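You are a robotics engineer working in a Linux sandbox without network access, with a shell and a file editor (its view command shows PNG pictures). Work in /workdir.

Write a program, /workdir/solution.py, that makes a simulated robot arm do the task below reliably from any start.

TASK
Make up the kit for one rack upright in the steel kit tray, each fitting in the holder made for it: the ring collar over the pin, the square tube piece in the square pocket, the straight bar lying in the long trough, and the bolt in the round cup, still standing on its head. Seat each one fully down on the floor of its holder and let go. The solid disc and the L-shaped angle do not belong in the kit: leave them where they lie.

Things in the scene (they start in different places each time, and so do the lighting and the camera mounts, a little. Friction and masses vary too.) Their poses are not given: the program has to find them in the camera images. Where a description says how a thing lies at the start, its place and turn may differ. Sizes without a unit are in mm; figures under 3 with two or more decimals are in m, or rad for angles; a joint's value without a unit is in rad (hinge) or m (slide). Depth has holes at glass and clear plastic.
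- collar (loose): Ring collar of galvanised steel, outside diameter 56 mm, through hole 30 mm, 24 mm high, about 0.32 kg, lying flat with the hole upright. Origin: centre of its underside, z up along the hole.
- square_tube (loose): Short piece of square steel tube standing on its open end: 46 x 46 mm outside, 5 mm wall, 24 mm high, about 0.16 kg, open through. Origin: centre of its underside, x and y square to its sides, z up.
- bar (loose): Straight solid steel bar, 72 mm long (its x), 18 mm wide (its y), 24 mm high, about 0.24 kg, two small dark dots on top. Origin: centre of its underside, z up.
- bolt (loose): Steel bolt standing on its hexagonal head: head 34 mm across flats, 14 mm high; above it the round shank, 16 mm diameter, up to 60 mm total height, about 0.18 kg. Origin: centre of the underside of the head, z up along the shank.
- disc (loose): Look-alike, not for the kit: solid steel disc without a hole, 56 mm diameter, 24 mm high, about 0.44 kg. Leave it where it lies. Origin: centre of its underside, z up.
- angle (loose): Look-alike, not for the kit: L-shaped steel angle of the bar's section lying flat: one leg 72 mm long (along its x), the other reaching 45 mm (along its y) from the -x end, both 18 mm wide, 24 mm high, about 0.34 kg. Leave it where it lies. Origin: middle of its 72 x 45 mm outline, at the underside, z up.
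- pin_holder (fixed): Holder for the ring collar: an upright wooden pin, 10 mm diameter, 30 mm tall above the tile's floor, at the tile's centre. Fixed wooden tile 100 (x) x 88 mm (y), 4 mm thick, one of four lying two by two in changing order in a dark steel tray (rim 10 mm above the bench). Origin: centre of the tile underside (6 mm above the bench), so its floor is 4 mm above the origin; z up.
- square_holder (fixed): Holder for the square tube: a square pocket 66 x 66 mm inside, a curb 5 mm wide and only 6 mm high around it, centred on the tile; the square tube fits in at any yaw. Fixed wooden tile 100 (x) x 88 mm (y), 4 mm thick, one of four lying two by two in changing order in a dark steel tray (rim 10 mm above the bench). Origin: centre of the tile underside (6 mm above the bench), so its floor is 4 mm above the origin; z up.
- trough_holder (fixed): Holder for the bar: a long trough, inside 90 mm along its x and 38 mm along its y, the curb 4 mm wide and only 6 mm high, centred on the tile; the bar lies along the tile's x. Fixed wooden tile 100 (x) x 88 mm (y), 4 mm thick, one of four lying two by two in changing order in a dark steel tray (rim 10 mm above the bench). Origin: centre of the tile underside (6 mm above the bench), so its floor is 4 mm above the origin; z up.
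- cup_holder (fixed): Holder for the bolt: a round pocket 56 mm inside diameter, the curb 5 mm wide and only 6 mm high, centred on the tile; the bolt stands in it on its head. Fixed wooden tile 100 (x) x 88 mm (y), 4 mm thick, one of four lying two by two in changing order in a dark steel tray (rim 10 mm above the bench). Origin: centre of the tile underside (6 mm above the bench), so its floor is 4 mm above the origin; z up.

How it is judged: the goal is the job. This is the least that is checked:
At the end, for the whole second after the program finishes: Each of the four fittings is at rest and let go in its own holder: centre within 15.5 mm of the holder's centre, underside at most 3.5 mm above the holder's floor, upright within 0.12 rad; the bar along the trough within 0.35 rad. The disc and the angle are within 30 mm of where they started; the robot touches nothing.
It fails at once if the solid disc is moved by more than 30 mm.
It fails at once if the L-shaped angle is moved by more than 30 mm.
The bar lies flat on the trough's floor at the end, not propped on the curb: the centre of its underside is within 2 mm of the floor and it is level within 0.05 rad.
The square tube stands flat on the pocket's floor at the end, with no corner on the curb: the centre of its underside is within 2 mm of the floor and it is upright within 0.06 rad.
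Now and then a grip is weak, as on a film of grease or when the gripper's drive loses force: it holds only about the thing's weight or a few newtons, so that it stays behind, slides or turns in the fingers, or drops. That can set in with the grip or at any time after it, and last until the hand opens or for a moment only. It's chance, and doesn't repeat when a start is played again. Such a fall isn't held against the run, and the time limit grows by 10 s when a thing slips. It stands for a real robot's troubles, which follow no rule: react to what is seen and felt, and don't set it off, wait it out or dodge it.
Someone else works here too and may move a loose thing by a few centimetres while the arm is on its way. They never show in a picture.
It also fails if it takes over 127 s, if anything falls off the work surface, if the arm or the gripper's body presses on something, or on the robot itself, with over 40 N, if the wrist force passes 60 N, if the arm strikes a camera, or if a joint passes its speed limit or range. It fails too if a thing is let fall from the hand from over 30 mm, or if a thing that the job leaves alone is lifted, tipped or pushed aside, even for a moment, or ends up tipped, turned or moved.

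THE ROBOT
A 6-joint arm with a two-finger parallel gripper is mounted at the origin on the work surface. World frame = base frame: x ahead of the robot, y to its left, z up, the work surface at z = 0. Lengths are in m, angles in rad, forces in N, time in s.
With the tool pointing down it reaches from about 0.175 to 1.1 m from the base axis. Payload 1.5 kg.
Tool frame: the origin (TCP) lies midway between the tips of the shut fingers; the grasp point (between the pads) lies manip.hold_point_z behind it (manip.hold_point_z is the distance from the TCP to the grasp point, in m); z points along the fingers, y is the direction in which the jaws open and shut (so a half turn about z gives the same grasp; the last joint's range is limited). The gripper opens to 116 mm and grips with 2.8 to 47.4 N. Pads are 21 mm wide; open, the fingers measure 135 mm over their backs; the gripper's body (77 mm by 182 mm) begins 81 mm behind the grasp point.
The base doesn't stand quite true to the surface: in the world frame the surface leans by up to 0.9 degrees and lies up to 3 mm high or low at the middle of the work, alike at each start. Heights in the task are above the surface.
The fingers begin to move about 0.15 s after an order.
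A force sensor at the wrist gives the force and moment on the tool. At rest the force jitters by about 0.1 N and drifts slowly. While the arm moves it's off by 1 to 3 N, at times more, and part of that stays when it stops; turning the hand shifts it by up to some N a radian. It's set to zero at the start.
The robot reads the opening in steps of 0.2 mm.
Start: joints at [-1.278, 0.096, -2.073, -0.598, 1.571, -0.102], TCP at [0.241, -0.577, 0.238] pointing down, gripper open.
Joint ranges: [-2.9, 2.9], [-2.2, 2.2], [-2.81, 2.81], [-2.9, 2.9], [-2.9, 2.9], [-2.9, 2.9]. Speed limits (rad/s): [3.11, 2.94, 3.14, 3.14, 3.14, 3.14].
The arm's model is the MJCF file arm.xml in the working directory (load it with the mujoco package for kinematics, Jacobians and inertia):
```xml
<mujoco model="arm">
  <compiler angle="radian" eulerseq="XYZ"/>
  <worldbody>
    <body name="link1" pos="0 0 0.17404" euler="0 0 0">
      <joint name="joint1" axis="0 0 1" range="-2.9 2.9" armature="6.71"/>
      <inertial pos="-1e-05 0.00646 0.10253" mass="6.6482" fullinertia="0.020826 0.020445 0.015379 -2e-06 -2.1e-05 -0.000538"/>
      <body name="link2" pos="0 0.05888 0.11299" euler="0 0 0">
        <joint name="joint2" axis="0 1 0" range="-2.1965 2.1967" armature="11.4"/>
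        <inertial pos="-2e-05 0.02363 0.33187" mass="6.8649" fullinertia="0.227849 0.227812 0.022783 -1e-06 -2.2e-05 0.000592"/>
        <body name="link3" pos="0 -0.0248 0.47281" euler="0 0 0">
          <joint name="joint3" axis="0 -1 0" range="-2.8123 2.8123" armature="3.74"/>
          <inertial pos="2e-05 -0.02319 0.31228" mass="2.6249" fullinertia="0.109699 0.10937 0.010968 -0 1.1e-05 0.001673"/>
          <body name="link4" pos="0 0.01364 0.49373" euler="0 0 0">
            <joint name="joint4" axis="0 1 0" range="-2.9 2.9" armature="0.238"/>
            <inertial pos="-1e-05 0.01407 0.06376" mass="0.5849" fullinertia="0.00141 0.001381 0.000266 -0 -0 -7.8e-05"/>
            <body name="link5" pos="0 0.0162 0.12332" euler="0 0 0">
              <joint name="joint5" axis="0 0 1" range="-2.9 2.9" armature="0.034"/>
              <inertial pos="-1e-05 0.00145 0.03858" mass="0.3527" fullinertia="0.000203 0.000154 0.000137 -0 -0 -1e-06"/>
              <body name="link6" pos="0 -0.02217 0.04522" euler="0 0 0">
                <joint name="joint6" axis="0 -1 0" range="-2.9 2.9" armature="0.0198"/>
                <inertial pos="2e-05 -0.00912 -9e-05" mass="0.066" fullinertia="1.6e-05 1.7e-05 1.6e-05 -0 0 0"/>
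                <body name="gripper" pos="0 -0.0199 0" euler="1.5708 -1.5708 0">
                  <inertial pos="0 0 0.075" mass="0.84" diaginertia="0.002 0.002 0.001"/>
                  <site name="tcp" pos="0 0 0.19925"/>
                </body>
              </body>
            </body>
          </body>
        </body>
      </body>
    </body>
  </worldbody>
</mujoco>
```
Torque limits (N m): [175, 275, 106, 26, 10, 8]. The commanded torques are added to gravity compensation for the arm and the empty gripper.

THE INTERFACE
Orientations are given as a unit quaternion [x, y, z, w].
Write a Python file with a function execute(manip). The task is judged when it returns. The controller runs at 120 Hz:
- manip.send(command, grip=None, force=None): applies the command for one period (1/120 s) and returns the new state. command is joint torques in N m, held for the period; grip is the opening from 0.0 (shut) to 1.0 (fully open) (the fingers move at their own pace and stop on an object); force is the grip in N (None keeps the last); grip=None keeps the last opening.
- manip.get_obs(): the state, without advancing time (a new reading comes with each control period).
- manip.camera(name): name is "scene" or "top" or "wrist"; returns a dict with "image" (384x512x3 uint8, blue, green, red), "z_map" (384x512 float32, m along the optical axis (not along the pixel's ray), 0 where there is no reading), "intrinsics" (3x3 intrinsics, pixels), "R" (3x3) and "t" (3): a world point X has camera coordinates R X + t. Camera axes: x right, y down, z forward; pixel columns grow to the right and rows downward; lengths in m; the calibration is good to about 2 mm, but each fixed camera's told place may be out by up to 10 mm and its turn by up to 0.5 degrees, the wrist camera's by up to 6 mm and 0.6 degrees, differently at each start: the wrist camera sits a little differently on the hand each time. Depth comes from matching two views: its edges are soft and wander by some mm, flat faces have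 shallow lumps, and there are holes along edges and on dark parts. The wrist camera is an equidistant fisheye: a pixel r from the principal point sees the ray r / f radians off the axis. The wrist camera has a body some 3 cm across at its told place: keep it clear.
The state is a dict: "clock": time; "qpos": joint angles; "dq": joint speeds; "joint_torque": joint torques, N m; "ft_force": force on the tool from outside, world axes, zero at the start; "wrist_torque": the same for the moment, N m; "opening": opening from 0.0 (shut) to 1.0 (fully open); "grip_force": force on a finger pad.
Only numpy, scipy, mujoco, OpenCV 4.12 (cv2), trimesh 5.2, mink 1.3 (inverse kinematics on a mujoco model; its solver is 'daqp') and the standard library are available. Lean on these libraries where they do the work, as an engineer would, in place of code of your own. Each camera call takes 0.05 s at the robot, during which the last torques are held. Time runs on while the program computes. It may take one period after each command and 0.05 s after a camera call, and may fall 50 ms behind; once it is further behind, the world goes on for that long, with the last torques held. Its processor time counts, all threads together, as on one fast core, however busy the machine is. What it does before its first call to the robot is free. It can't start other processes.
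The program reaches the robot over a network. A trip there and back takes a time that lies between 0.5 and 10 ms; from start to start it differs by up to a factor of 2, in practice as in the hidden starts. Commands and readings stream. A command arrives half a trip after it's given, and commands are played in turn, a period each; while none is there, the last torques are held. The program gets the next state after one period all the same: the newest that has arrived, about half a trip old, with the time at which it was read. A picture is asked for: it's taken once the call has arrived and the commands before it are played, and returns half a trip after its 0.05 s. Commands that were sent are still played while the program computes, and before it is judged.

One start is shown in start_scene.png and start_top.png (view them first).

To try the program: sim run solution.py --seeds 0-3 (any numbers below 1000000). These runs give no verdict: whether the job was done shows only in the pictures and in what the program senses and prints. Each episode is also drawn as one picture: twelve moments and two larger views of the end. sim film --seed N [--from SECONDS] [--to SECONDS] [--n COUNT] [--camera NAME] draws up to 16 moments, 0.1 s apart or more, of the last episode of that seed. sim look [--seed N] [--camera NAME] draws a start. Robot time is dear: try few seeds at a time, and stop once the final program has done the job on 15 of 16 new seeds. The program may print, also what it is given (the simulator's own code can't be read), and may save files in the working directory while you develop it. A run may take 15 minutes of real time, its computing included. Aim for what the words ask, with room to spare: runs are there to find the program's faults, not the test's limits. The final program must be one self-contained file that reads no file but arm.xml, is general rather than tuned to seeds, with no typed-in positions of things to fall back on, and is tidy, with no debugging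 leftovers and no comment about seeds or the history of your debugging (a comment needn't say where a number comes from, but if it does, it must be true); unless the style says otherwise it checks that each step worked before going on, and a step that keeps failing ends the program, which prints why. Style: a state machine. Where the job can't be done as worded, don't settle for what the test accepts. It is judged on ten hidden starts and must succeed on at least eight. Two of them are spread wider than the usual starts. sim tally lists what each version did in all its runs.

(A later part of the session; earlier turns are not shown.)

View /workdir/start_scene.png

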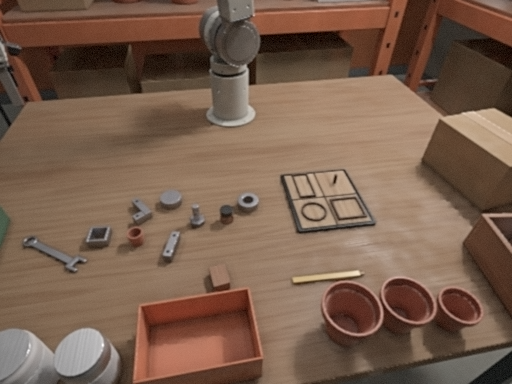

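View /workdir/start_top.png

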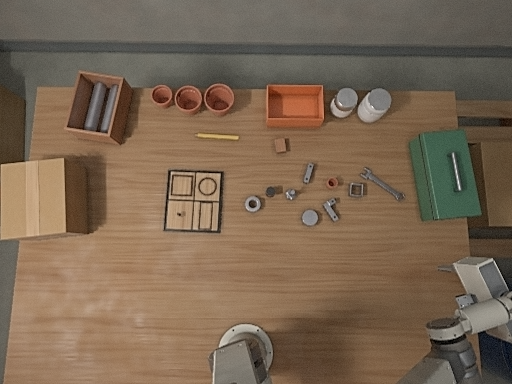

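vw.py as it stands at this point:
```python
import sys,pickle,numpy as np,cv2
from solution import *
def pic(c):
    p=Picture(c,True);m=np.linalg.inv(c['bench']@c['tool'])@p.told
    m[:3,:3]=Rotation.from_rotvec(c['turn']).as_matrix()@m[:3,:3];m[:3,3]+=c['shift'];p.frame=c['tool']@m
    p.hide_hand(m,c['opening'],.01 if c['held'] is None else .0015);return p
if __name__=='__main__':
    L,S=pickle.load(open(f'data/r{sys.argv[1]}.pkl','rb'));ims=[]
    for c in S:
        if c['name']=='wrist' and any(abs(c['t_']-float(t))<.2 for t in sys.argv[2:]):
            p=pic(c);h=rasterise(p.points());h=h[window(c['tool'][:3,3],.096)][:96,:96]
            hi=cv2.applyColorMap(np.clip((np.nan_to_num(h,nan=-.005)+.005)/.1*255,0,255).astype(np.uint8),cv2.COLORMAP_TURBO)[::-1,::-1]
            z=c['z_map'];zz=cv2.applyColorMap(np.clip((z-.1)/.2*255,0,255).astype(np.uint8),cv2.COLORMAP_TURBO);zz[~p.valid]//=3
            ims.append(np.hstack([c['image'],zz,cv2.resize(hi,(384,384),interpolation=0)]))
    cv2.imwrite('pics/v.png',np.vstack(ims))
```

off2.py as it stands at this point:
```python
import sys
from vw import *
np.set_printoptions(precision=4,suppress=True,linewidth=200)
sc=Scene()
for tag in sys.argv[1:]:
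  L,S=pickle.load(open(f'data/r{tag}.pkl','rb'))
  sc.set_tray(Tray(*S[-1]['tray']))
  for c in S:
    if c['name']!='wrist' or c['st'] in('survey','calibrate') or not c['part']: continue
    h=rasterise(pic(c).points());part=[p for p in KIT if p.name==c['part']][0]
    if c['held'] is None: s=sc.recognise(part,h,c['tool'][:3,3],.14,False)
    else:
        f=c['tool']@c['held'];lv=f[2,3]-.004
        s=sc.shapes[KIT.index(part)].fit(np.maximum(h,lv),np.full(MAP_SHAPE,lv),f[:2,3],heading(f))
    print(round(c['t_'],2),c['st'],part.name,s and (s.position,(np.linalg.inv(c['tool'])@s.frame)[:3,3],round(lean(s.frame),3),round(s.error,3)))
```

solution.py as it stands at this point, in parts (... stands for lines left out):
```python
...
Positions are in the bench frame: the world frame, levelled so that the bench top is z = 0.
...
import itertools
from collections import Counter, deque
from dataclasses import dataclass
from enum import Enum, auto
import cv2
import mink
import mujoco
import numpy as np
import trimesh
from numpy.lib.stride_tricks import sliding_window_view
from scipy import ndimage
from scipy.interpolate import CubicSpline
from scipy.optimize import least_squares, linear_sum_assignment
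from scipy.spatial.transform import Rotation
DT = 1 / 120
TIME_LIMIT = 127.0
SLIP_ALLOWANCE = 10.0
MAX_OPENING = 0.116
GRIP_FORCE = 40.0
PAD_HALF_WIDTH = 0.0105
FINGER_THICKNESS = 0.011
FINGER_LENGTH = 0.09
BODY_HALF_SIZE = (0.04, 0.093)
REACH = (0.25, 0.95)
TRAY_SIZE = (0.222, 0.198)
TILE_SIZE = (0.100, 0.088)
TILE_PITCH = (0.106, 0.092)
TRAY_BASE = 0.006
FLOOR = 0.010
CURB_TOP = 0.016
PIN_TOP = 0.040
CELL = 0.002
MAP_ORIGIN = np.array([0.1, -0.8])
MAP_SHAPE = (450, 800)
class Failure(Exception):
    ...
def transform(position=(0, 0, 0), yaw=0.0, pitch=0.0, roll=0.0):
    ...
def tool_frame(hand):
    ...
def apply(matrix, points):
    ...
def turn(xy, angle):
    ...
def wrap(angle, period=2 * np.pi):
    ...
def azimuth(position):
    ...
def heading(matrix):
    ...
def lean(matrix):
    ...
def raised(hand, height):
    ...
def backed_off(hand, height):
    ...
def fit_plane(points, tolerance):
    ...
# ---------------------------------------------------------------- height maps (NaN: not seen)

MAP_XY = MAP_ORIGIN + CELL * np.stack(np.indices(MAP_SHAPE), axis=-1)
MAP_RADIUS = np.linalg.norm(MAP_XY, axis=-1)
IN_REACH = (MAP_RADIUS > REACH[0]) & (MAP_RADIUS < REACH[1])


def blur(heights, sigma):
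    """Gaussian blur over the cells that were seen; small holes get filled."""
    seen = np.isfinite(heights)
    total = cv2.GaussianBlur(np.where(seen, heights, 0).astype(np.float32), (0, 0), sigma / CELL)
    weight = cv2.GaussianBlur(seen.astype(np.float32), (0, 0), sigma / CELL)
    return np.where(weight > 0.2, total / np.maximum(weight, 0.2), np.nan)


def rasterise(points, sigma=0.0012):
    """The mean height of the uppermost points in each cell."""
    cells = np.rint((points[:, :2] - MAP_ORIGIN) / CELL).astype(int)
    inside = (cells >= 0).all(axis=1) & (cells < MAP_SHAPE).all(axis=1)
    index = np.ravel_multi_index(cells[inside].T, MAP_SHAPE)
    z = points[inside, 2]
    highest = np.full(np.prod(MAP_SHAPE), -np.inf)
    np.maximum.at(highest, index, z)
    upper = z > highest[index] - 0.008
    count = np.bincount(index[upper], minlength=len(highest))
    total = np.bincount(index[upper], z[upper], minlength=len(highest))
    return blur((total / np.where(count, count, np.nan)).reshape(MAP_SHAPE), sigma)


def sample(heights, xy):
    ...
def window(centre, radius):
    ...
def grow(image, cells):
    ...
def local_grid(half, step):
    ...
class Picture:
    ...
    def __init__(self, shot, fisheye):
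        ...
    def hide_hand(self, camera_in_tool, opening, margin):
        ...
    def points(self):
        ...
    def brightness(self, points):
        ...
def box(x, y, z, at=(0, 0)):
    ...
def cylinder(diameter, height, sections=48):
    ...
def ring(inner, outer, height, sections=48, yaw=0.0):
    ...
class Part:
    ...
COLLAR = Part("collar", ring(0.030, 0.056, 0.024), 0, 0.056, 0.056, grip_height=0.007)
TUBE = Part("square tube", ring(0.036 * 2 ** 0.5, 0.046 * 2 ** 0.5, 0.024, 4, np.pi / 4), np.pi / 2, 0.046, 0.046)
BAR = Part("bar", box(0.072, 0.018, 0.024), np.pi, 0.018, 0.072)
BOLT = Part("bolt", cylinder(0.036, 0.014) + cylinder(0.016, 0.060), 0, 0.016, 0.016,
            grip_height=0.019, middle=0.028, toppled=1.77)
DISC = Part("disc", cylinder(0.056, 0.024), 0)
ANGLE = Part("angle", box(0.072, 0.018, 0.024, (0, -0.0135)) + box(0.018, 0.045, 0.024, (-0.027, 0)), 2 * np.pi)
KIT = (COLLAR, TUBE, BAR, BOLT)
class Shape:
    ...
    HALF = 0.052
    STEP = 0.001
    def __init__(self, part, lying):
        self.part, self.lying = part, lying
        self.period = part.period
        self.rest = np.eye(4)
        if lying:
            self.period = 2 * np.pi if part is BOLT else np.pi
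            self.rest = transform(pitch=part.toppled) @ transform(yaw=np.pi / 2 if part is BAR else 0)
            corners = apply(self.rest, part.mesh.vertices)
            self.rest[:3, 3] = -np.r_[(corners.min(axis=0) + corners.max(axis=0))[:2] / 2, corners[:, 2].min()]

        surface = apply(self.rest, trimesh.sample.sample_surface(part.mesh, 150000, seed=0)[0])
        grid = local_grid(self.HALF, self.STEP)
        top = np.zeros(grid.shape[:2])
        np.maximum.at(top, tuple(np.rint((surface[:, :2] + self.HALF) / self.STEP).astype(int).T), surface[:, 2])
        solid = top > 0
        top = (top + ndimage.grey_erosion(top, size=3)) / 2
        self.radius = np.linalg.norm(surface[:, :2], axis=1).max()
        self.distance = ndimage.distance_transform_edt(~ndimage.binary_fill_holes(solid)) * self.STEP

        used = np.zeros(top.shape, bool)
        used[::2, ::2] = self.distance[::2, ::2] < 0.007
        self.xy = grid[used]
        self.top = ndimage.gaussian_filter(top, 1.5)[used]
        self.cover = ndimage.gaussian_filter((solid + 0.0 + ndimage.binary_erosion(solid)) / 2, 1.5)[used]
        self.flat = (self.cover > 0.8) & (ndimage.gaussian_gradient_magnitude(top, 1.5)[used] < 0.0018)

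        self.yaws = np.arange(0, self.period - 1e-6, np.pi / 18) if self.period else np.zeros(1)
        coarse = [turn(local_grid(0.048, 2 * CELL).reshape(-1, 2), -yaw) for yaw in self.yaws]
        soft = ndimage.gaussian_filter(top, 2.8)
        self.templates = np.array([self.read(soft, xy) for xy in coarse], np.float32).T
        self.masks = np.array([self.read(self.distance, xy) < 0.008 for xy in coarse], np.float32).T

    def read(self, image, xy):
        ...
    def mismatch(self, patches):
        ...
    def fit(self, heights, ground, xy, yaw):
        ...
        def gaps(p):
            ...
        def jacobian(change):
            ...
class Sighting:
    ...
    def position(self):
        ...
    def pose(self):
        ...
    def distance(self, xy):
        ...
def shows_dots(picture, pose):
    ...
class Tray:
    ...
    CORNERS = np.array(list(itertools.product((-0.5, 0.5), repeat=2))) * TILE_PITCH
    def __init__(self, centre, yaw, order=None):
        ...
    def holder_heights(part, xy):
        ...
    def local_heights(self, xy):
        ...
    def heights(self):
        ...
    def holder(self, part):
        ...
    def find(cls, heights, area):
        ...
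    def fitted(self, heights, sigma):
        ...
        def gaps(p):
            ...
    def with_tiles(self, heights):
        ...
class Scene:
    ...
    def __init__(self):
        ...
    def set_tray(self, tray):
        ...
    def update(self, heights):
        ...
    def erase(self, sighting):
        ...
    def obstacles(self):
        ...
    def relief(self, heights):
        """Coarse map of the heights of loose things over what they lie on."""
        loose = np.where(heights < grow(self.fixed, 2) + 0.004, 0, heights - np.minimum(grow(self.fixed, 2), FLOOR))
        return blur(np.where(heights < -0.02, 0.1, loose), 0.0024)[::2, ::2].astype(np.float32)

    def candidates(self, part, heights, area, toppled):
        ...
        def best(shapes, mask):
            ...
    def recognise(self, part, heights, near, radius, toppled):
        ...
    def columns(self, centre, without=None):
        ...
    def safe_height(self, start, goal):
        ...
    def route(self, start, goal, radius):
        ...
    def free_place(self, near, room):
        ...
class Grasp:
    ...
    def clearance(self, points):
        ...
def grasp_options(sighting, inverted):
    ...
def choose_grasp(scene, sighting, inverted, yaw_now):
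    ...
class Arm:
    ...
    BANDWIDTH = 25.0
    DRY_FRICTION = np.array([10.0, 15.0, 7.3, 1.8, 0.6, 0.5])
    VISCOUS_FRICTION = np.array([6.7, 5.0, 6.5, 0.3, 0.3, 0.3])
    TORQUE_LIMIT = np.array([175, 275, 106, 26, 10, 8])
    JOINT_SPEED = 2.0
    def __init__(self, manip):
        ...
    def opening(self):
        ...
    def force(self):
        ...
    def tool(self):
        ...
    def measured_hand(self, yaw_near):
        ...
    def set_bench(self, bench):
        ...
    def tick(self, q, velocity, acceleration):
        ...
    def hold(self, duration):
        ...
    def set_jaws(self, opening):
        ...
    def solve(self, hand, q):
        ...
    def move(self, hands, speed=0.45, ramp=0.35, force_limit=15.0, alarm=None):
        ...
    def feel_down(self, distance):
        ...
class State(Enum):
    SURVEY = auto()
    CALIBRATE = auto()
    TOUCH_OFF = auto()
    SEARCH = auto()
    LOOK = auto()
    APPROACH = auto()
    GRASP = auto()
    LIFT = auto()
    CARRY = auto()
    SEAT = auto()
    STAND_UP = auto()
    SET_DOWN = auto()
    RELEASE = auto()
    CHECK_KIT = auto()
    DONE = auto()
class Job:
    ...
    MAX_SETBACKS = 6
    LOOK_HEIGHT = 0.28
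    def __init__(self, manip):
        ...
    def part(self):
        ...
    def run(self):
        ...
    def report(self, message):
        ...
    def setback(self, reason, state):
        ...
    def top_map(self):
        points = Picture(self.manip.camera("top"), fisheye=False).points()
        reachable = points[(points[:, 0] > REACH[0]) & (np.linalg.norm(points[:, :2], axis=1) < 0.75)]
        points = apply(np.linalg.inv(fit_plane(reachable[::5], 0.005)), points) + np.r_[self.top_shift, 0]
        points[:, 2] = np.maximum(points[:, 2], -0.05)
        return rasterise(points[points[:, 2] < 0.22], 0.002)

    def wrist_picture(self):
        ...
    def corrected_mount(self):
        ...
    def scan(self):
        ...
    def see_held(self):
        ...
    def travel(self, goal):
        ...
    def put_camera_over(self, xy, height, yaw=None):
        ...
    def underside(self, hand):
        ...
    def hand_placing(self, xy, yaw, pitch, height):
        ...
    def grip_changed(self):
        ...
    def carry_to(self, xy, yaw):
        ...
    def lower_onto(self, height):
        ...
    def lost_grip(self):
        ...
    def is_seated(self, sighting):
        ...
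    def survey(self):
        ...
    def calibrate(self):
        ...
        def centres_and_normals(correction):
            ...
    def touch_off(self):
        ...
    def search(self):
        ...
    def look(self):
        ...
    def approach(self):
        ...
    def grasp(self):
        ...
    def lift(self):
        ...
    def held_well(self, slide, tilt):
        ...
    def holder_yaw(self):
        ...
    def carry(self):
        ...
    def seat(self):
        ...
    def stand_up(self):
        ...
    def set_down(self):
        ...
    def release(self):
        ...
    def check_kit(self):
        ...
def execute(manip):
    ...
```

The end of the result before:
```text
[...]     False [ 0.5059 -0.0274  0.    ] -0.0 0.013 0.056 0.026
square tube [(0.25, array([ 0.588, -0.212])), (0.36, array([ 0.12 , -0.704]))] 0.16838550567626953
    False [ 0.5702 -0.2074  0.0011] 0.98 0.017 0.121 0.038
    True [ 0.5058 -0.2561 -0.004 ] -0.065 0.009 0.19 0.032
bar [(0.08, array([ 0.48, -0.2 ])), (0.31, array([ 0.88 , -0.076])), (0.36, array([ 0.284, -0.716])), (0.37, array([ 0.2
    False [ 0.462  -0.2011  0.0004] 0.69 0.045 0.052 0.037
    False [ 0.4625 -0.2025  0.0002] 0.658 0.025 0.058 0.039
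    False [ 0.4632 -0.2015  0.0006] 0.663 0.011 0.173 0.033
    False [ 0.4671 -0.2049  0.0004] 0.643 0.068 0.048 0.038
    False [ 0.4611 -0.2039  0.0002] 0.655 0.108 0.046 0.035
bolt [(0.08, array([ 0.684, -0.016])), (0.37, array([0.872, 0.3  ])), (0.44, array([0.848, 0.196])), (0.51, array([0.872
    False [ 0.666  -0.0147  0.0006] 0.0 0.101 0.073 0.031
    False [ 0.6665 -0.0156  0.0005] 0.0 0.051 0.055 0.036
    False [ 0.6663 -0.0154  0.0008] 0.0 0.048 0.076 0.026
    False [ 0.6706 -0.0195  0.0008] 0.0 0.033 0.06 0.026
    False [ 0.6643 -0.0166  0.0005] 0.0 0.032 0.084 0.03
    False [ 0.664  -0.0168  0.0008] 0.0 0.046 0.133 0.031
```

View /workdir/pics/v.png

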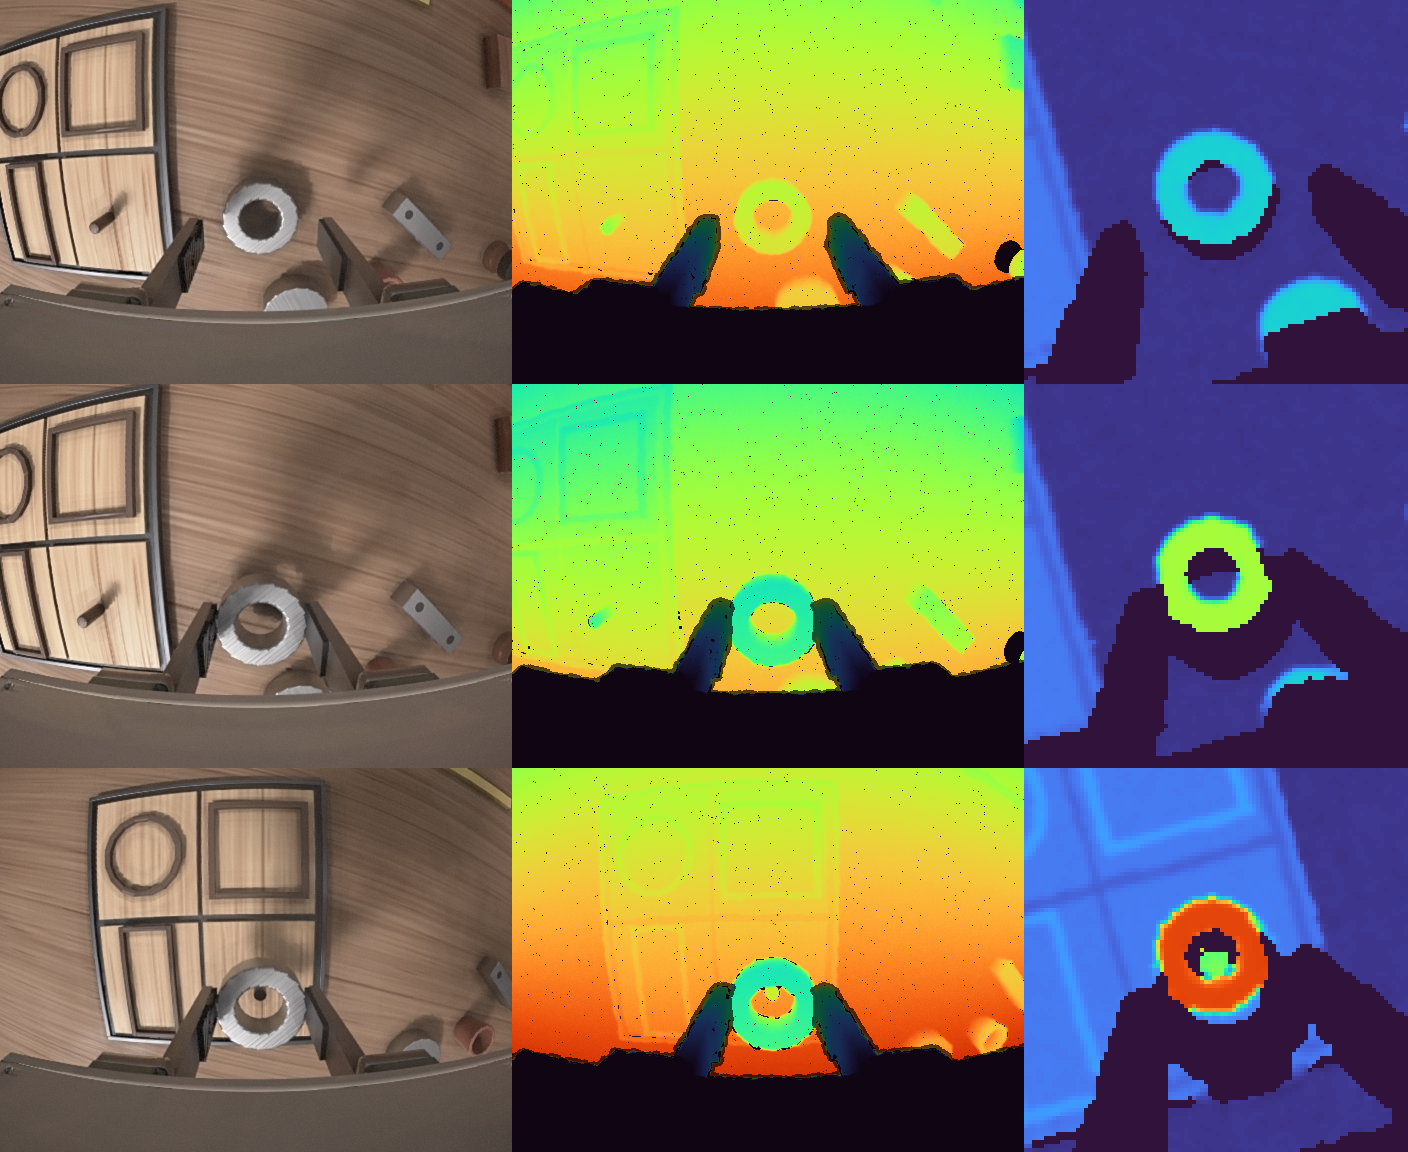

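```bash
cd /workdir; mkdir -p old; mv data/r* old; time sim run dev.py --seeds 1-2; cat data/r*.txt
```

```text
seed 1: ran (31.96 s, 0.32 s of it while the program computed)
  peaks (forces smoothed over 0.04 s; joint_speed as a share of its limit): {'wrist_N': 13.84, 'joint_speed': 0.64}
  printed:
      19.1 s  the collar is seated
      21.7 s  the square tube or a thing beside it has been moved
      23.4 s  the square tube or a thing beside it has been moved
      25.1 s  the square tube or a thing beside it has been moved
      26.9 s  the square tube or a thing beside it has been moved
      28.6 s  the square tube or a thing beside it has been moved
      30.3 s  the square tube or a thing beside it has been moved
    Traceback (most recent call last):
      File "/workdir/dev.py", line 38, in finish
        try: job.run();job.report('complete')
             ~~~~~~~^^
      File "/workdir/solution.py", line 810, in run
        state = getattr(self, state.name.lower())()
      File "/workdir/dev.py", line 22, in w
        r.st=n;ev(n.upper(),job.todo[0].name if job.todo else '',job.arm.hand);return f()
                                                                                      ~^^
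      File "/workdir/solution.py", line 1074, in approach
        return self.setback(f"the {part.name} or a thing beside it has been moved", State.LOOK)
               ~~~~~~~~~~~~^^^^^^^^^^^^^^^^^^^^^^^^^^^^^^^^^^^^^^^^^^^^^^^^^^^^^^^^^^^^^^^^^^^^
      File "/workdir/solution.py", line 820, in setback
        raise Failure(f"{reason}, {self.MAX_SETBACKS} times")
    solution.Failure: the square tube or a thing beside it has been moved, 6 times
    
    tag 21838360 mount [0.0017 0.0044 0.001 ] [-0.0038  0.0023  0.    ] bench [0.009  0.0013 1.    ] 0.0021325101825819515
seed 2: ran (36.33 s, 0.56 s of it while the program computed)
  peaks (forces smoothed over 0.04 s; joint_speed as a share of its limit): {'wrist_N': 17.89, 'joint_speed': 0.64}; upsets: ['collar was moved 19 mm at 1.7 s']
  printed:
      11.2 s  the collar was not found
      12.0 s  the collar was not found
      23.1 s  the collar is seated
      26.1 s  the square tube or a thing beside it has been moved
      27.8 s  the square tube or a thing beside it has been moved
      29.5 s  the square tube or a thing beside it has been moved
      31.2 s  the square tube or a thing beside it has been moved
      33.0 s  the square tube or a thing beside it has been moved
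      34.7 s  the square tube or a thing beside it has been moved
    Traceback (most recent call last):
      File "/workdir/dev.py", line 38, in finish
        try: job.run();job.report('complete')
             ~~~~~~~^^
      File "/workdir/solution.py", line 810, in run
        state = getattr(self, state.name.lower())()
      File "/workdir/dev.py", line 22, in w
        r.st=n;ev(n.upper(),job.todo[0].name if job.todo else '',job.arm.hand);return f()
                                                                                      ~^^
      File "/workdir/solution.py", line 1074, in approach
        return self.setback(f"the {part.name} or a thing beside it has been moved", State.LOOK)
               ~~~~~~~~~~~~^^^^^^^^^^^^^^^^^^^^^^^^^^^^^^^^^^^^^^^^^^^^^^^^^^^^^^^^^^^^^^^^^^^^
      File "/workdir/solution.py", line 820, in setback
        raise Failure(f"{reason}, {self.MAX_SETBACKS} times")
    solution.Failure: the square tube or a thing beside it has been moved, 6 times
    
    tag 21839003 mount [ 0.004  -0.0001 -0.0013] [ 0.0029 -0.0003  0.    ] bench [0.009  0.0014 1.    ] 0.0020927129865956494
seed 1 drawn, picture: /workdir/pics/film_5_1.png
seed 2 drawn, picture: /workdir/pics/film_5_2.png
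2 run
  0.00 SURVEY collar [ 0.2408 -0.5762  0.2377 -1.175   0.0016]
  0.23 CALIBRATE collar [ 0.2408 -0.5762  0.2377 -1.175   0.0016]
  5.00 TOUCH_OFF collar [0.5563 0.193  0.153  1.8984 0.0017]
  8.81     stopped [0.594  0.2096 0.009  0.3401 0.0005] [-7.9309 -1.4643 12.9156] under None
  9.38 SEARCH collar [0.5945 0.21   0.07   0.3395 0.    ]
  9.38 LOOK collar [0.5945 0.21   0.07   0.3395 0.    ]
 10.44     fit collar  [0.5273 0.0625 0.0001] yaw 0.119 lean 0.004 err 0.040 rel [ 0.0349 -0.1191]
 10.44 APPROACH collar [0.4652 0.0296 0.1006 0.3395 0.    ]
 11.51     fit collar  [0.5277 0.0625 0.    ] yaw 0.000 lean 0.004 err 0.038 rel [ 0.0353 -0.1191]
 11.51 GRASP collar [0.5273 0.0625 0.0471 0.3808 0.    ]
 13.10 LIFT collar [0.5273 0.0625 0.0071 0.3808 0.    ]
 13.70     fit collar  [0.5282 0.0624 0.0217] yaw 0.119 lean 0.005 err 0.062 rel [ 0.0357 -0.1192]
 13.70 CARRY collar [0.5273 0.0625 0.0291 0.3808 0.    ]
 15.31     fit collar  [0.4926 0.1803 0.052 ] yaw 0.119 lean 0.005 err 0.075 rel [ 0.0002 -0.0013]
 15.31 SEAT collar [0.492  0.1817 0.0594 0.3808 0.    ]
 17.44     stopped [ 0.4921  0.182   0.0173  0.3829 -0.0002] [ 0.2885  0.2789 -0.6768] under 0.0099
 17.44 RELEASE collar [ 0.4921  0.182   0.0173  0.3829 -0.0002]
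 18.48 LOOK collar [ 0.4921  0.182   0.0723  0.3829 -0.0002]
 19.13     fit collar  [0.4921 0.1823 0.0101] yaw -0.015 lean 0.003 err 0.080 rel [-0.0003  0.0007]
 19.13 ## the collar is seated
 19.13 SEARCH square tube [0.4307 0.1489 0.1006 0.3829 0.    ]
 19.13 LOOK square tube [0.4307 0.1489 0.1006 0.3829 0.    ]
 20.71     fit square tube  [ 0.3989 -0.2445  0.0018] yaw 0.695 lean 0.015 err 0.151 rel [-0.1957 -0.4545]
 20.71 APPROACH square tube [ 0.3426 -0.2851  0.1006  0.3829  0.    ]
 21.73 ## the square tube or a thing beside it has been moved
 21.73 LOOK square tube [ 0.399  -0.2445  0.0508  0.6945  0.    ]
 22.45     fit square tube  [ 0.3991 -0.2443  0.0019] yaw 0.683 lean 0.004 err 0.127 rel [-0.1955 -0.4543]
 22.45 APPROACH square tube [ 0.3505 -0.2948  0.1006  0.6945  0.    ]
 23.43 ## the square tube or a thing beside it has been moved
 23.43 LOOK square tube [ 0.3991 -0.2443  0.0509  0.683   0.    ]
 24.17     fit square tube  [ 0.3991 -0.2446  0.0017] yaw 0.669 lean 0.005 err 0.137 rel [-0.1954 -0.4546]
 24.17 APPROACH square tube [ 0.3502 -0.294   0.1006  0.683   0.    ]
 25.15 ## the square tube or a thing beside it has been moved
 25.15 LOOK square tube [ 0.3991 -0.2445  0.0507  0.6685  0.    ]
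 25.88     fit square tube  [ 0.3988 -0.2442  0.0019] yaw 0.678 lean 0.011 err 0.116 rel [-0.1957 -0.4542]
 25.88 APPROACH square tube [ 0.3495 -0.2936  0.1006  0.6685  0.    ]
 26.87 ## the square tube or a thing beside it has been moved
 26.87 LOOK square tube [ 0.3989 -0.2442  0.0509  0.6784  0.    ]
 27.59     fit square tube  [ 0.399  -0.2444  0.0018] yaw 0.672 lean 0.004 err 0.174 rel [-0.1956 -0.4544]
 27.59 APPROACH square tube [ 0.3497 -0.2937  0.1007  0.6784  0.    ]
 28.57 ## the square tube or a thing beside it has been moved
 28.57 LOOK square tube [ 0.399  -0.2443  0.0508  0.672   0.    ]
 29.31     fit square tube  [ 0.399  -0.2442  0.0019] yaw 0.680 lean 0.004 err 0.141 rel [-0.1955 -0.4541]
 29.31 APPROACH square tube [ 0.3495 -0.2935  0.1006  0.672   0.    ]
 30.29 ## the square tube or a thing beside it has been moved
  0.00 SURVEY collar [ 0.2408 -0.5762  0.2377 -1.175   0.0016]
  0.23 CALIBRATE collar [ 0.2408 -0.5762  0.2377 -1.175   0.0016]
  4.86 TOUCH_OFF collar [0.5678 0.1136 0.1554 1.7643 0.0006]
  8.41     stopped [ 0.5756  0.1214  0.0113  0.2081 -0.0003] [-10.426   -1.2021  16.2027] under None
  8.97 SEARCH collar [0.5757 0.1213 0.07   0.2076 0.    ]
 11.19 ## the collar was not found
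 11.19 SEARCH collar [ 0.2  -0.45  0.3  -1.1   0.  ]
 12.03 ## the collar was not found
 12.03 SEARCH collar [ 0.2  -0.45  0.3  -1.1   0.  ]
 12.03 LOOK collar [ 0.2  -0.45  0.3  -1.1   0.  ]
 13.94     fit collar  [ 0.5114 -0.0268  0.0002] yaw -0.000 lean 0.002 err 0.030 rel [ 0.0157 -0.2634]
 13.94 APPROACH collar [ 0.4697  0.0303  0.1006 -1.1     0.    ]
 14.94     fit collar  [ 0.5117 -0.027   0.0002] yaw 0.000 lean 0.004 err 0.036 rel [ 0.016  -0.2636]
 14.94 GRASP collar [ 0.5114 -0.0268  0.0475 -1.0472  0.    ]
 16.55 LIFT collar [ 0.5114 -0.0268  0.0072 -1.0472  0.    ]
 17.15     fit collar  [ 0.5122 -0.0268  0.0222] yaw 0.000 lean 0.006 err 0.080 rel [ 0.0165 -0.2634]
 17.15 CARRY collar [ 0.5114 -0.0268  0.0292 -1.0472  0.    ]
 19.31     fit collar  [0.4952 0.2365 0.0523] yaw 0.001 lean 0.003 err 0.079 rel [-0.0005 -0.0001]
 19.31 SEAT collar [ 0.4953  0.2365  0.0592 -1.0472  0.    ]
 21.42     stopped [ 0.496   0.2369  0.0174 -1.0461  0.0006] [-0.3    -0.1669  0.3818] under 0.0102
 21.42 RELEASE collar [ 0.496   0.2369  0.0174 -1.0461  0.0006]
 22.45 LOOK collar [ 0.496   0.2369  0.0724 -1.0461  0.0006]
 23.11     fit collar  [0.4962 0.2371 0.0102] yaw 0.049 lean 0.003 err 0.071 rel [0.0005 0.0005]
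 23.11 ## the collar is seated
 23.11 SEARCH square tube [ 0.4546  0.293   0.1006 -1.0461  0.    ]
 23.11 LOOK square tube [ 0.4546  0.293   0.1006 -1.0461  0.    ]
 24.77     fit square tube  [ 0.5741 -0.2074  0.0019] yaw 0.996 lean 0.005 err 0.124 rel [-0.0016 -0.3287]
 24.77 APPROACH square tube [ 0.5306 -0.1559  0.1006 -1.0461  0.    ]
 26.09 ## the square tube or a thing beside it has been moved
 26.09 LOOK square tube [ 0.5742 -0.2074  0.0627 -2.1451  0.    ]
 26.82     fit square tube  [ 0.5746 -0.2079  0.0018] yaw 0.989 lean 0.010 err 0.115 rel [-0.0011 -0.3292]
 26.82 APPROACH square tube [ 0.5924 -0.1401  0.1006 -1.9467  0.    ]
 27.81 ## the square tube or a thing beside it has been moved
 27.81 LOOK square tube [ 0.5746 -0.2078  0.0626 -2.1529  0.    ]
 28.53     fit square tube  [ 0.5745 -0.2075  0.0021] yaw 0.988 lean 0.009 err 0.120 rel [-0.0012 -0.3288]
 28.53 APPROACH square tube [ 0.5929 -0.1406  0.1006 -1.9472  0.    ]
 29.52 ## the square tube or a thing beside it has been moved
 29.52 LOOK square tube [ 0.5745 -0.2075  0.0625 -2.1536  0.    ]
 30.25     fit square tube  [ 0.5742 -0.2076  0.0018] yaw 0.993 lean 0.007 err 0.111 rel [-0.0015 -0.3289]
 30.25 APPROACH square tube [ 0.5927 -0.1402  0.1007 -1.9466  0.    ]
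 31.23 ## the square tube or a thing beside it has been moved
 31.23 LOOK square tube [ 0.5743 -0.2076  0.0625 -2.1483  0.    ]
 31.96     fit square tube  [ 0.5743 -0.2074  0.002 ] yaw 0.981 lean 0.009 err 0.122 rel [-0.0014 -0.3287]
 31.96 APPROACH square tube [ 0.5925 -0.1403  0.1006 -1.9469  0.    ]
 32.95 ## the square tube or a thing beside it has been moved
 32.95 LOOK square tube [ 0.5744 -0.2075  0.0625 -2.1602  0.    ]
 33.67     fit square tube  [ 0.5741 -0.2076  0.0018] yaw 0.986 lean 0.013 err 0.130 rel [-0.0015 -0.3289]
 33.67 APPROACH square tube [ 0.5926 -0.1401  0.1007 -1.9465  0.    ]
 34.66 ## the square tube or a thing beside it has been moved

real	0m52.232s
user	0m0.039s
sys	0m0.004s
```

```bash
cd /workdir; python vw.py 21839003 24.77 26.09 27.81
```

View /workdir/pics/v.png

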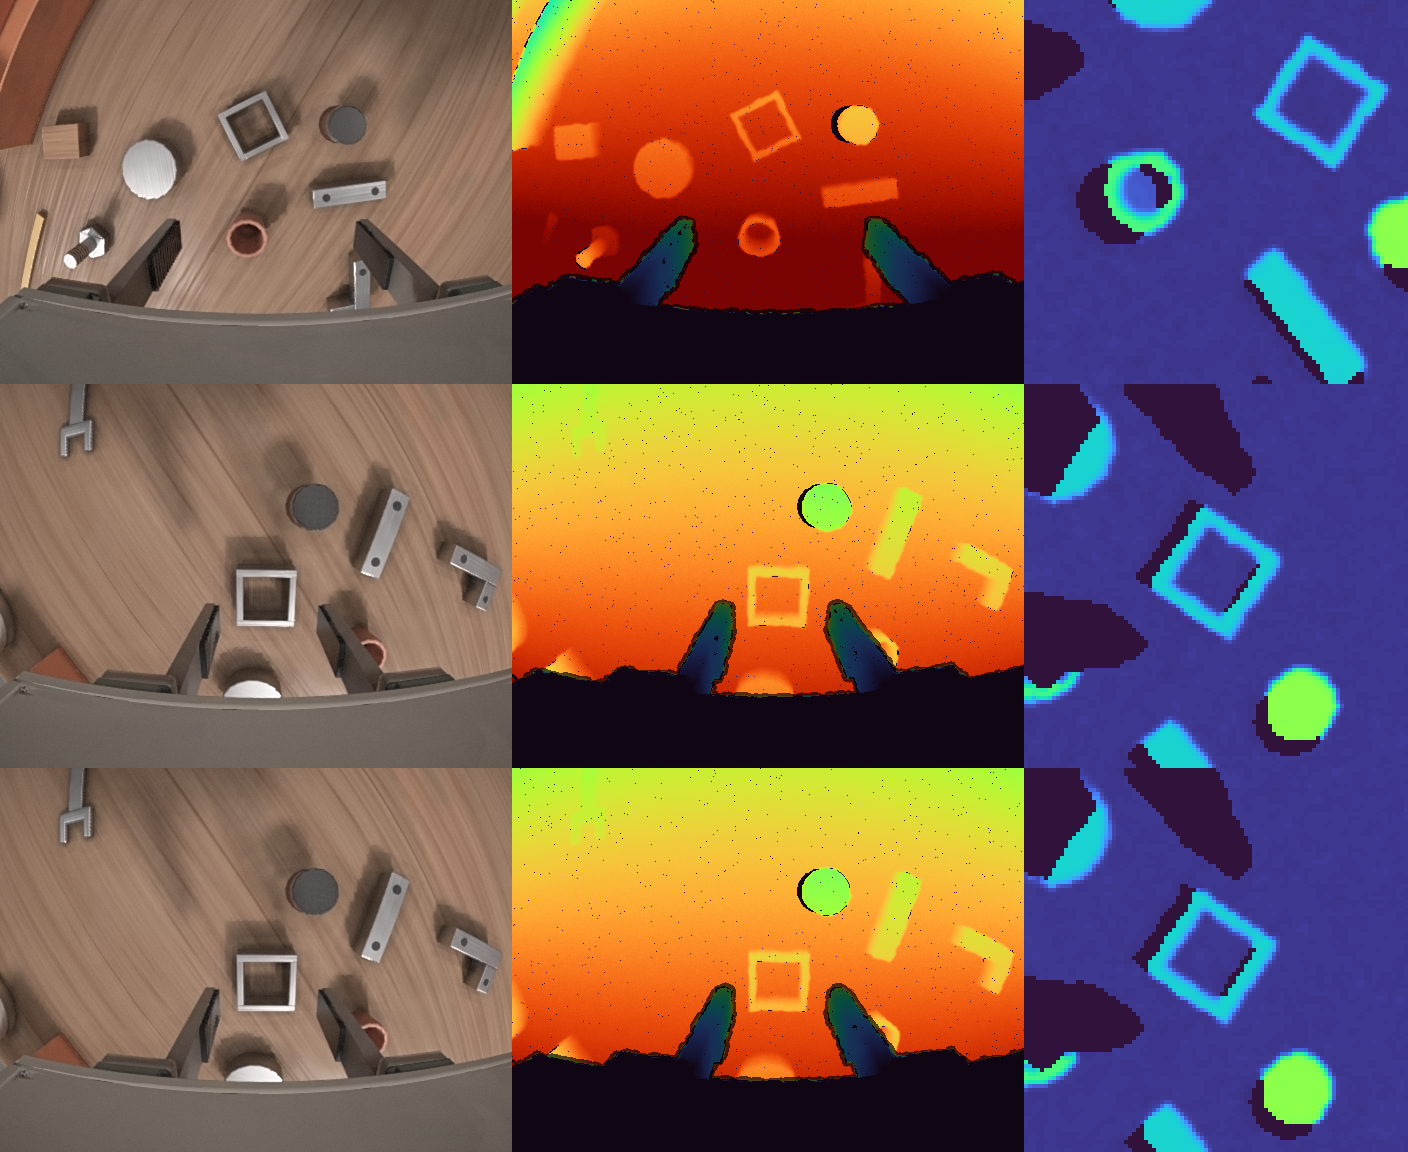

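```bash
cd /workdir; python - <<'E'
s=open('solution.py').read()
s=s.replace("        top = (top + ndimage.grey_erosion(top, size=3)) / 2\n","")
s=s.replace("ndimage.gaussian_filter((solid + 0.0 + ndimage.binary_erosion(solid)) / 2, 1.5)","ndimage.gaussian_filter(solid.astype(float), 1.2)")
s=s.replace("ndimage.gaussian_filter(top, 1.5)[used]","ndimage.gaussian_filter(top, 1.2)[used]").replace("(top, 1.5)[used] < 0.0018","(top, 1.2)[used] < 0.0015")
s=s.replace('''def blur(heights, sigma):
    """Gaussian blur over the cells that were seen; small holes get filled."""''','''def blur(heights, sigma, support=0.2):
    """Gaussian blur over the cells that were seen; holes with enough `support` around them get filled."""''')
s=s.replace("np.where(weight > 0.2, total / np.maximum(weight, 0.2), np.nan)","np.where(weight > support, total / np.maximum(weight, support), np.nan)")
s=s.replace("def rasterise(points, sigma=0.0012):","def rasterise(points, sigma=0.0012, support=0.4):").replace(".reshape(MAP_SHAPE), sigma)",".reshape(MAP_SHAPE), sigma, support)").replace("0.22], 0.002)","0.22], 0.002, 0.12)")
s=s.replace('''        return blur(np.where(heights < -0.02, 0.1, loose), 0.0024)[::2, ::2].astype(np.float32)
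''','''        soft = blur(np.nan_to_num(np.where(heights < -0.02, 0.1, loose)), 0.0024)
        return np.where(np.isfinite(heights), soft, np.nan)[::2, ::2].astype(np.float32)
''')
open('solution.py','w').write(s)
E
python off2.py 21839003 21838360| cut -c1-170; OMP_NUM_THREADS=1 python off.py | grep -v "^\[\|times"| cut -c1-170
cat > off3.py <<'E'
import sys
from vw import *
np.set_printoptions(precision=4,suppress=True,linewidth=200)
for tag in sys.argv[1:]:
  sc=Scene()
  L,S=pickle.load(open(f'data/r{tag}.pkl','rb'))
  sc.set_tray(Tray(*S[-1]['tray']))
  for c in S:
    if c['name']=='top':
        class J: top_shift=np.zeros(2)
        J.manip=type('m',(),dict(camera=lambda n:c));H=Job.top_map(J)
        for p in KIT: print(p.name,[(round(float(e),2),xy) for e,s,xy,y in sc.candidates(p,H,IN_REACH,False)][:3])
E
python off3.py 21839003
```

```text
13.94 look collar (array([ 0.5114, -0.0268, -0.    ]), array([ 0.0692, -0.0124,  0.1004]), np.float64(0.004), np.float64(0.017))
14.94 approach collar (array([ 0.5114, -0.0265,  0.    ]), array([-0.0001, -0.0008,  0.0472]), np.float64(0.009), np.float64(0.028))
17.15 lift collar (array([ 0.5117, -0.0264,  0.022 ]), array([-0.0005, -0.0002,  0.0072]), np.float64(0.009), np.float64(0.06))
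19.31 carry collar (array([0.4949, 0.2367, 0.0521]), array([-0.0004,  0.0005,  0.0074]), np.float64(0.005), np.float64(0.081))
23.11 look collar (array([0.4962, 0.2371, 0.01  ]), array([ 0.0687, -0.0076,  0.0907]), np.float64(0.001), np.float64(0.045))
24.77 look square tube (array([ 0.5741, -0.2074, -0.0011]), array([ 0.0674, -0.0112,  0.1017]), np.float64(0.007), np.float64(0.065))
26.09 approach square tube (array([ 0.5745, -0.2084, -0.0007]), array([ 0.0012, -0.0014,  0.0632]), np.float64(0.021), np.float64(0.069))
26.82 look square tube (array([ 0.5746, -0.208 , -0.0012]), array([ 0.0693, -0.0083,  0.1016]), np.float64(0.012), np.float64(0.059))
27.81 approach square tube (array([ 0.5743, -0.2085, -0.0005]), array([ 0.0007, -0.0008,  0.0629]), np.float64(0.029), np.float64(0.061))
28.53 look square tube (array([ 0.5744, -0.2075, -0.001 ]), array([ 0.068 , -0.0071,  0.1016]), np.float64(0.01), np.float64(0.064))
29.52 approach square tube (array([ 0.5745, -0.2085, -0.0007]), array([ 0.0008, -0.001 ,  0.063 ]), np.float64(0.023), np.float64(0.065))
30.25 look square tube (array([ 0.5741, -0.2076, -0.0012]), array([ 0.0686, -0.0072,  0.1018]), np.float64(0.012), np.float64(0.061))
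31.23 approach square tube (array([ 0.5746, -0.2089, -0.0009]), array([ 0.0009, -0.0018,  0.063 ]), np.float64(0.039), np.float64(0.075))
31.96 look square tube (array([ 0.5743, -0.2075, -0.001 ]), array([ 0.0682, -0.0075,  0.1016]), np.float64(0.008), np.float64(0.067))
32.95 approach square tube (array([ 0.5742, -0.2085, -0.0005]), array([ 0.0009, -0.0012,  0.0628]), np.float64(0.027), np.float64(0.07))
33.67 look square tube (array([ 0.5741, -0.2076, -0.0012]), array([ 0.0685, -0.0073,  0.1018]), np.float64(0.015), np.float64(0.071))
34.66 approach square tube (array([ 0.5747, -0.2087, -0.0007]), array([ 0.0006, -0.0017,  0.0629]), np.float64(0.03), np.float64(0.073))
10.44 look collar (array([ 0.5273,  0.0624, -0.0001]), array([ 0.0683, -0.0096,  0.1012]), np.float64(0.006), np.float64(0.017))
11.51 approach collar (array([ 0.5272,  0.0623, -0.0002]), array([0.0002, 0.0005, 0.047 ]), np.float64(0.007), np.float64(0.03))
13.7 lift collar (array([0.5277, 0.0618, 0.0216]), array([-0.0003,  0.0006,  0.0075]), np.float64(0.007), np.float64(0.058))
15.31 carry collar (array([0.4922, 0.1802, 0.0517]), array([-0.0004,  0.0007,  0.0076]), np.float64(0.004), np.float64(0.071))
19.13 look collar (array([0.4921, 0.1822, 0.0099]), array([ 0.0684, -0.0073,  0.0912]), np.float64(0.006), np.float64(0.056))
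20.71 look square tube (array([ 0.3991, -0.2447, -0.0012]), array([ 0.0674, -0.0155,  0.1017]), np.float64(0.011), np.float64(0.076))
21.73 approach square tube (array([ 0.3996, -0.2439, -0.0005]), array([0.0012, 0.0003, 0.051 ]), np.float64(0.012), np.float64(0.069))
22.45 look square tube (array([ 0.3991, -0.2443, -0.0011]), array([ 0.0691, -0.008 ,  0.1017]), np.float64(0.006), np.float64(0.068))
23.43 approach square tube (array([ 0.3997, -0.2437, -0.0006]), array([0.0013, 0.0006, 0.0512]), np.float64(0.016), np.float64(0.064))
24.17 look square tube (array([ 0.3991, -0.2445, -0.0012]), array([ 0.0686, -0.0082,  0.102 ]), np.float64(0.005), np.float64(0.075))
25.15 approach square tube (array([ 0.3997, -0.2441, -0.0007]), array([0.0013, 0.0009, 0.051 ]), np.float64(0.013), np.float64(0.07))
25.88 look square tube (array([ 0.3988, -0.2442, -0.0011]), array([ 0.0687, -0.0093,  0.1021]), np.float64(0.012), np.float64(0.062))
26.87 approach square tube (array([ 0.3998, -0.2443, -0.0005]), array([0.0011, 0.0012, 0.0511]), np.float64(0.013), np.float64(0.071))
27.59 look square tube (array([ 0.399 , -0.2443, -0.0011]), array([ 0.0688, -0.0084,  0.1021]), np.float64(0.002), np.float64(0.099))
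28.57 approach square tube (array([ 0.3996, -0.244 , -0.0006]), array([0.0012, 0.0008, 0.0511]), np.float64(0.011), np.float64(0.075))
29.31 look square tube (array([ 0.399 , -0.2441, -0.0011]), array([ 0.0689, -0.0088,  0.102 ]), np.float64(0.006), np.float64(0.077))
30.29 approach square tube (array([ 0.3997, -0.244 , -0.0005]), array([0.0011, 0.0009, 0.0511]), np.float64(0.013), np.float64(0.074))
init 0.35759687423706055
collar [(0.11, array([0.524, 0.076]))] 0.18058991432189941
    False [ 0.524   0.0689 -0.0002] 0.0 0.023 0.062 0.022
    False [ 0.5243  0.0687 -0.0003] 0.0 0.02 0.05 0.023
    False [ 0.5238  0.0681 -0.    ] 0.0 0.014 0.055 0.02
    False [ 0.5215  0.0607 -0.0003] -0.119 0.006 0.032 0.02
    False [ 0.5255  0.0678 -0.0002] -0.0 0.008 0.057 0.023
    False [ 0.5252  0.068  -0.0002] 0.0 0.01 0.031 0.021
    False [ 0.5331  0.065  -0.0003] 0.0 0.009 0.036 0.023
square tube [(0.21, array([ 0.396, -0.236])), (0.43, array([ 0.84 , -0.176]))] 0.1170501708984375
    False [ 0.3983 -0.2396 -0.0015] 0.671 0.049 0.06 0.02
bar [(0.07, array([ 0.548, -0.056])), (0.39, array([ 0.824, -0.144])), (0.4, array([ 0.268, -0.724])), (0.4, array([ 0.528, -0.784])), (0.41, array([ 0.828, -0.116]))] 0.
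    False [ 0.5464 -0.0642  0.0002] 1.165 0.056 0.023 0.025
    False [ 0.5464 -0.0659  0.0003] 1.149 0.053 0.022 0.021
    False [ 0.5466 -0.0661  0.0003] 1.18 0.026 0.017 0.022
    False [ 0.5446 -0.0741  0.0002] 1.154 0.035 0.019 0.022
    False [ 0.5489 -0.0659  0.    ] 1.17 0.012 0.035 0.022
    False [ 0.5491 -0.0654  0.0001] 1.17 0.026 0.046 0.022
bolt [(0.07, array([ 0.504, -0.252])), (0.26, array([ 0.536, -0.188])), (0.4, array([0.376, 0.796])), (0.4, array([ 0.28 , -0.664])), (0.45, array([0.86 , 0.312])), (0.5,
    False [ 0.5036 -0.2547 -0.0002] 0.0 0.016 0.052 0.024
    False [ 0.5043 -0.2562  0.0003] 0.0 0.062 0.051 0.022
    False [ 0.5046 -0.2552  0.0002] 0.0 0.068 0.064 0.02
collar [(0.08, array([ 0.508, -0.016]))] 0.16069269180297852
    False [ 0.4908 -0.0184 -0.0001] -0.0 0.029 0.045 0.023
    False [ 0.4904 -0.0185 -0.0001] 0.0 0.015 0.044 0.021
    False [ 0.5071 -0.0276 -0.0001] 0.0 0.009 0.047 0.021
    False [ 0.5125 -0.0312 -0.0001] 0.0 0.009 0.026 0.02
    False [ 0.5056 -0.028  -0.0001] -0.015 0.014 0.048 0.021
    False [ 0.506  -0.0279 -0.    ] 0.0 0.017 0.033 0.019
square tube [(0.25, array([ 0.588, -0.212]))] 0.10433006286621094
    False [ 0.5699 -0.2079 -0.0019] 0.971 0.019 0.061 0.023
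    False [ 0.5696 -0.2085 -0.0014] 0.968 0.025 0.073 0.023
    False [ 0.5701 -0.2076 -0.0009] 0.982 0.02 0.055 0.025
    False [ 0.5737 -0.2112 -0.0009] 1.02 0.032 0.074 0.026
    False [ 0.5687 -0.2076 -0.0031] 1.013 0.038 0.188 0.025
bar [(0.06, array([ 0.48, -0.2 ])), (0.27, array([ 0.88 , -0.076])), (0.37, array([ 0.284, -0.716])), (0.38, array([ 0.284, -0.744])), (0.39, array([0.668, 0.668])), (0.4
    False [ 0.4621 -0.2012  0.0002] 0.664 0.045 0.022 0.028
    False [ 0.4619 -0.2026  0.    ] 0.659 0.022 0.055 0.027
    False [ 0.4623 -0.2015  0.0007] 0.643 0.02 0.175 0.025
    False [ 0.4667 -0.2056  0.0003] 0.646 0.057 0.021 0.022
    False [ 0.461  -0.2039  0.0001] 0.654 0.08 0.073 0.022
bolt [(0.1, array([ 0.684, -0.012])), (0.35, array([ 0.516, -0.248])), (0.36, array([0.872, 0.3  ])), (0.4, array([0.848, 0.196])), (0.42, array([ 0.932, -0.18 ])), (0.48
    False [ 0.666  -0.0149  0.0002] 0.0 0.062 0.067 0.019
    False [ 0.6665 -0.0155  0.0001] 0.0 0.053 0.033 0.018
    False [ 0.6661 -0.0154  0.0003] 0.053 0.043 0.043 0.021
    False [ 0.6705 -0.0196  0.0003] 0.0 0.055 0.034 0.019
    False [ 0.6643 -0.0165 -0.0003] 0.0 0.083 0.046 0.021
    False [ 0.6641 -0.0167 -0.    ] 0.007 0.1 0.09 0.02
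collar [(0.08, array([ 0.504, -0.016]))]
square tube [(0.24, array([ 0.588, -0.208]))]
bar [(0.06, array([ 0.48, -0.2 ])), (0.18, array([ 0.876, -0.076])), (0.35, array([ 0.904, -0.076]))]
bolt [(0.08, array([ 0.68 , -0.012])), (0.33, array([ 0.516, -0.252])), (0.38, array([0.848, 0.196]))]
collar [(0.11, array([ 0.524, -0.024]))]
square tube [(0.23, array([ 0.588, -0.212])), (0.38, array([ 0.192, -0.752])), (0.39, array([ 0.164, -0.772]))]
bar [(0.09, array([ 0.48, -0.2 ])), (0.3, array([ 0.876, -0.072])), (0.38, array([ 0.836, -0.168]))]
bolt [(0.09, array([ 0.68 , -0.016])), (0.41, array([ 0.548, -0.132])), (0.48, array([0.876, 0.3  ]))]
collar [(0.08, array([ 0.52 , -0.024]))]
square tube [(0.25, array([ 0.584, -0.212])), (0.36, array([ 0.264, -0.664]))]
bar [(0.09, array([ 0.476, -0.204])), (0.25, array([ 0.86 , -0.076])), (0.39, array([ 0.42 , -0.144]))]
bolt [(0.11, array([ 0.68 , -0.012])), (0.28, array([ 0.52 , -0.248])), (0.31, array([ 0.928, -0.076]))]
```

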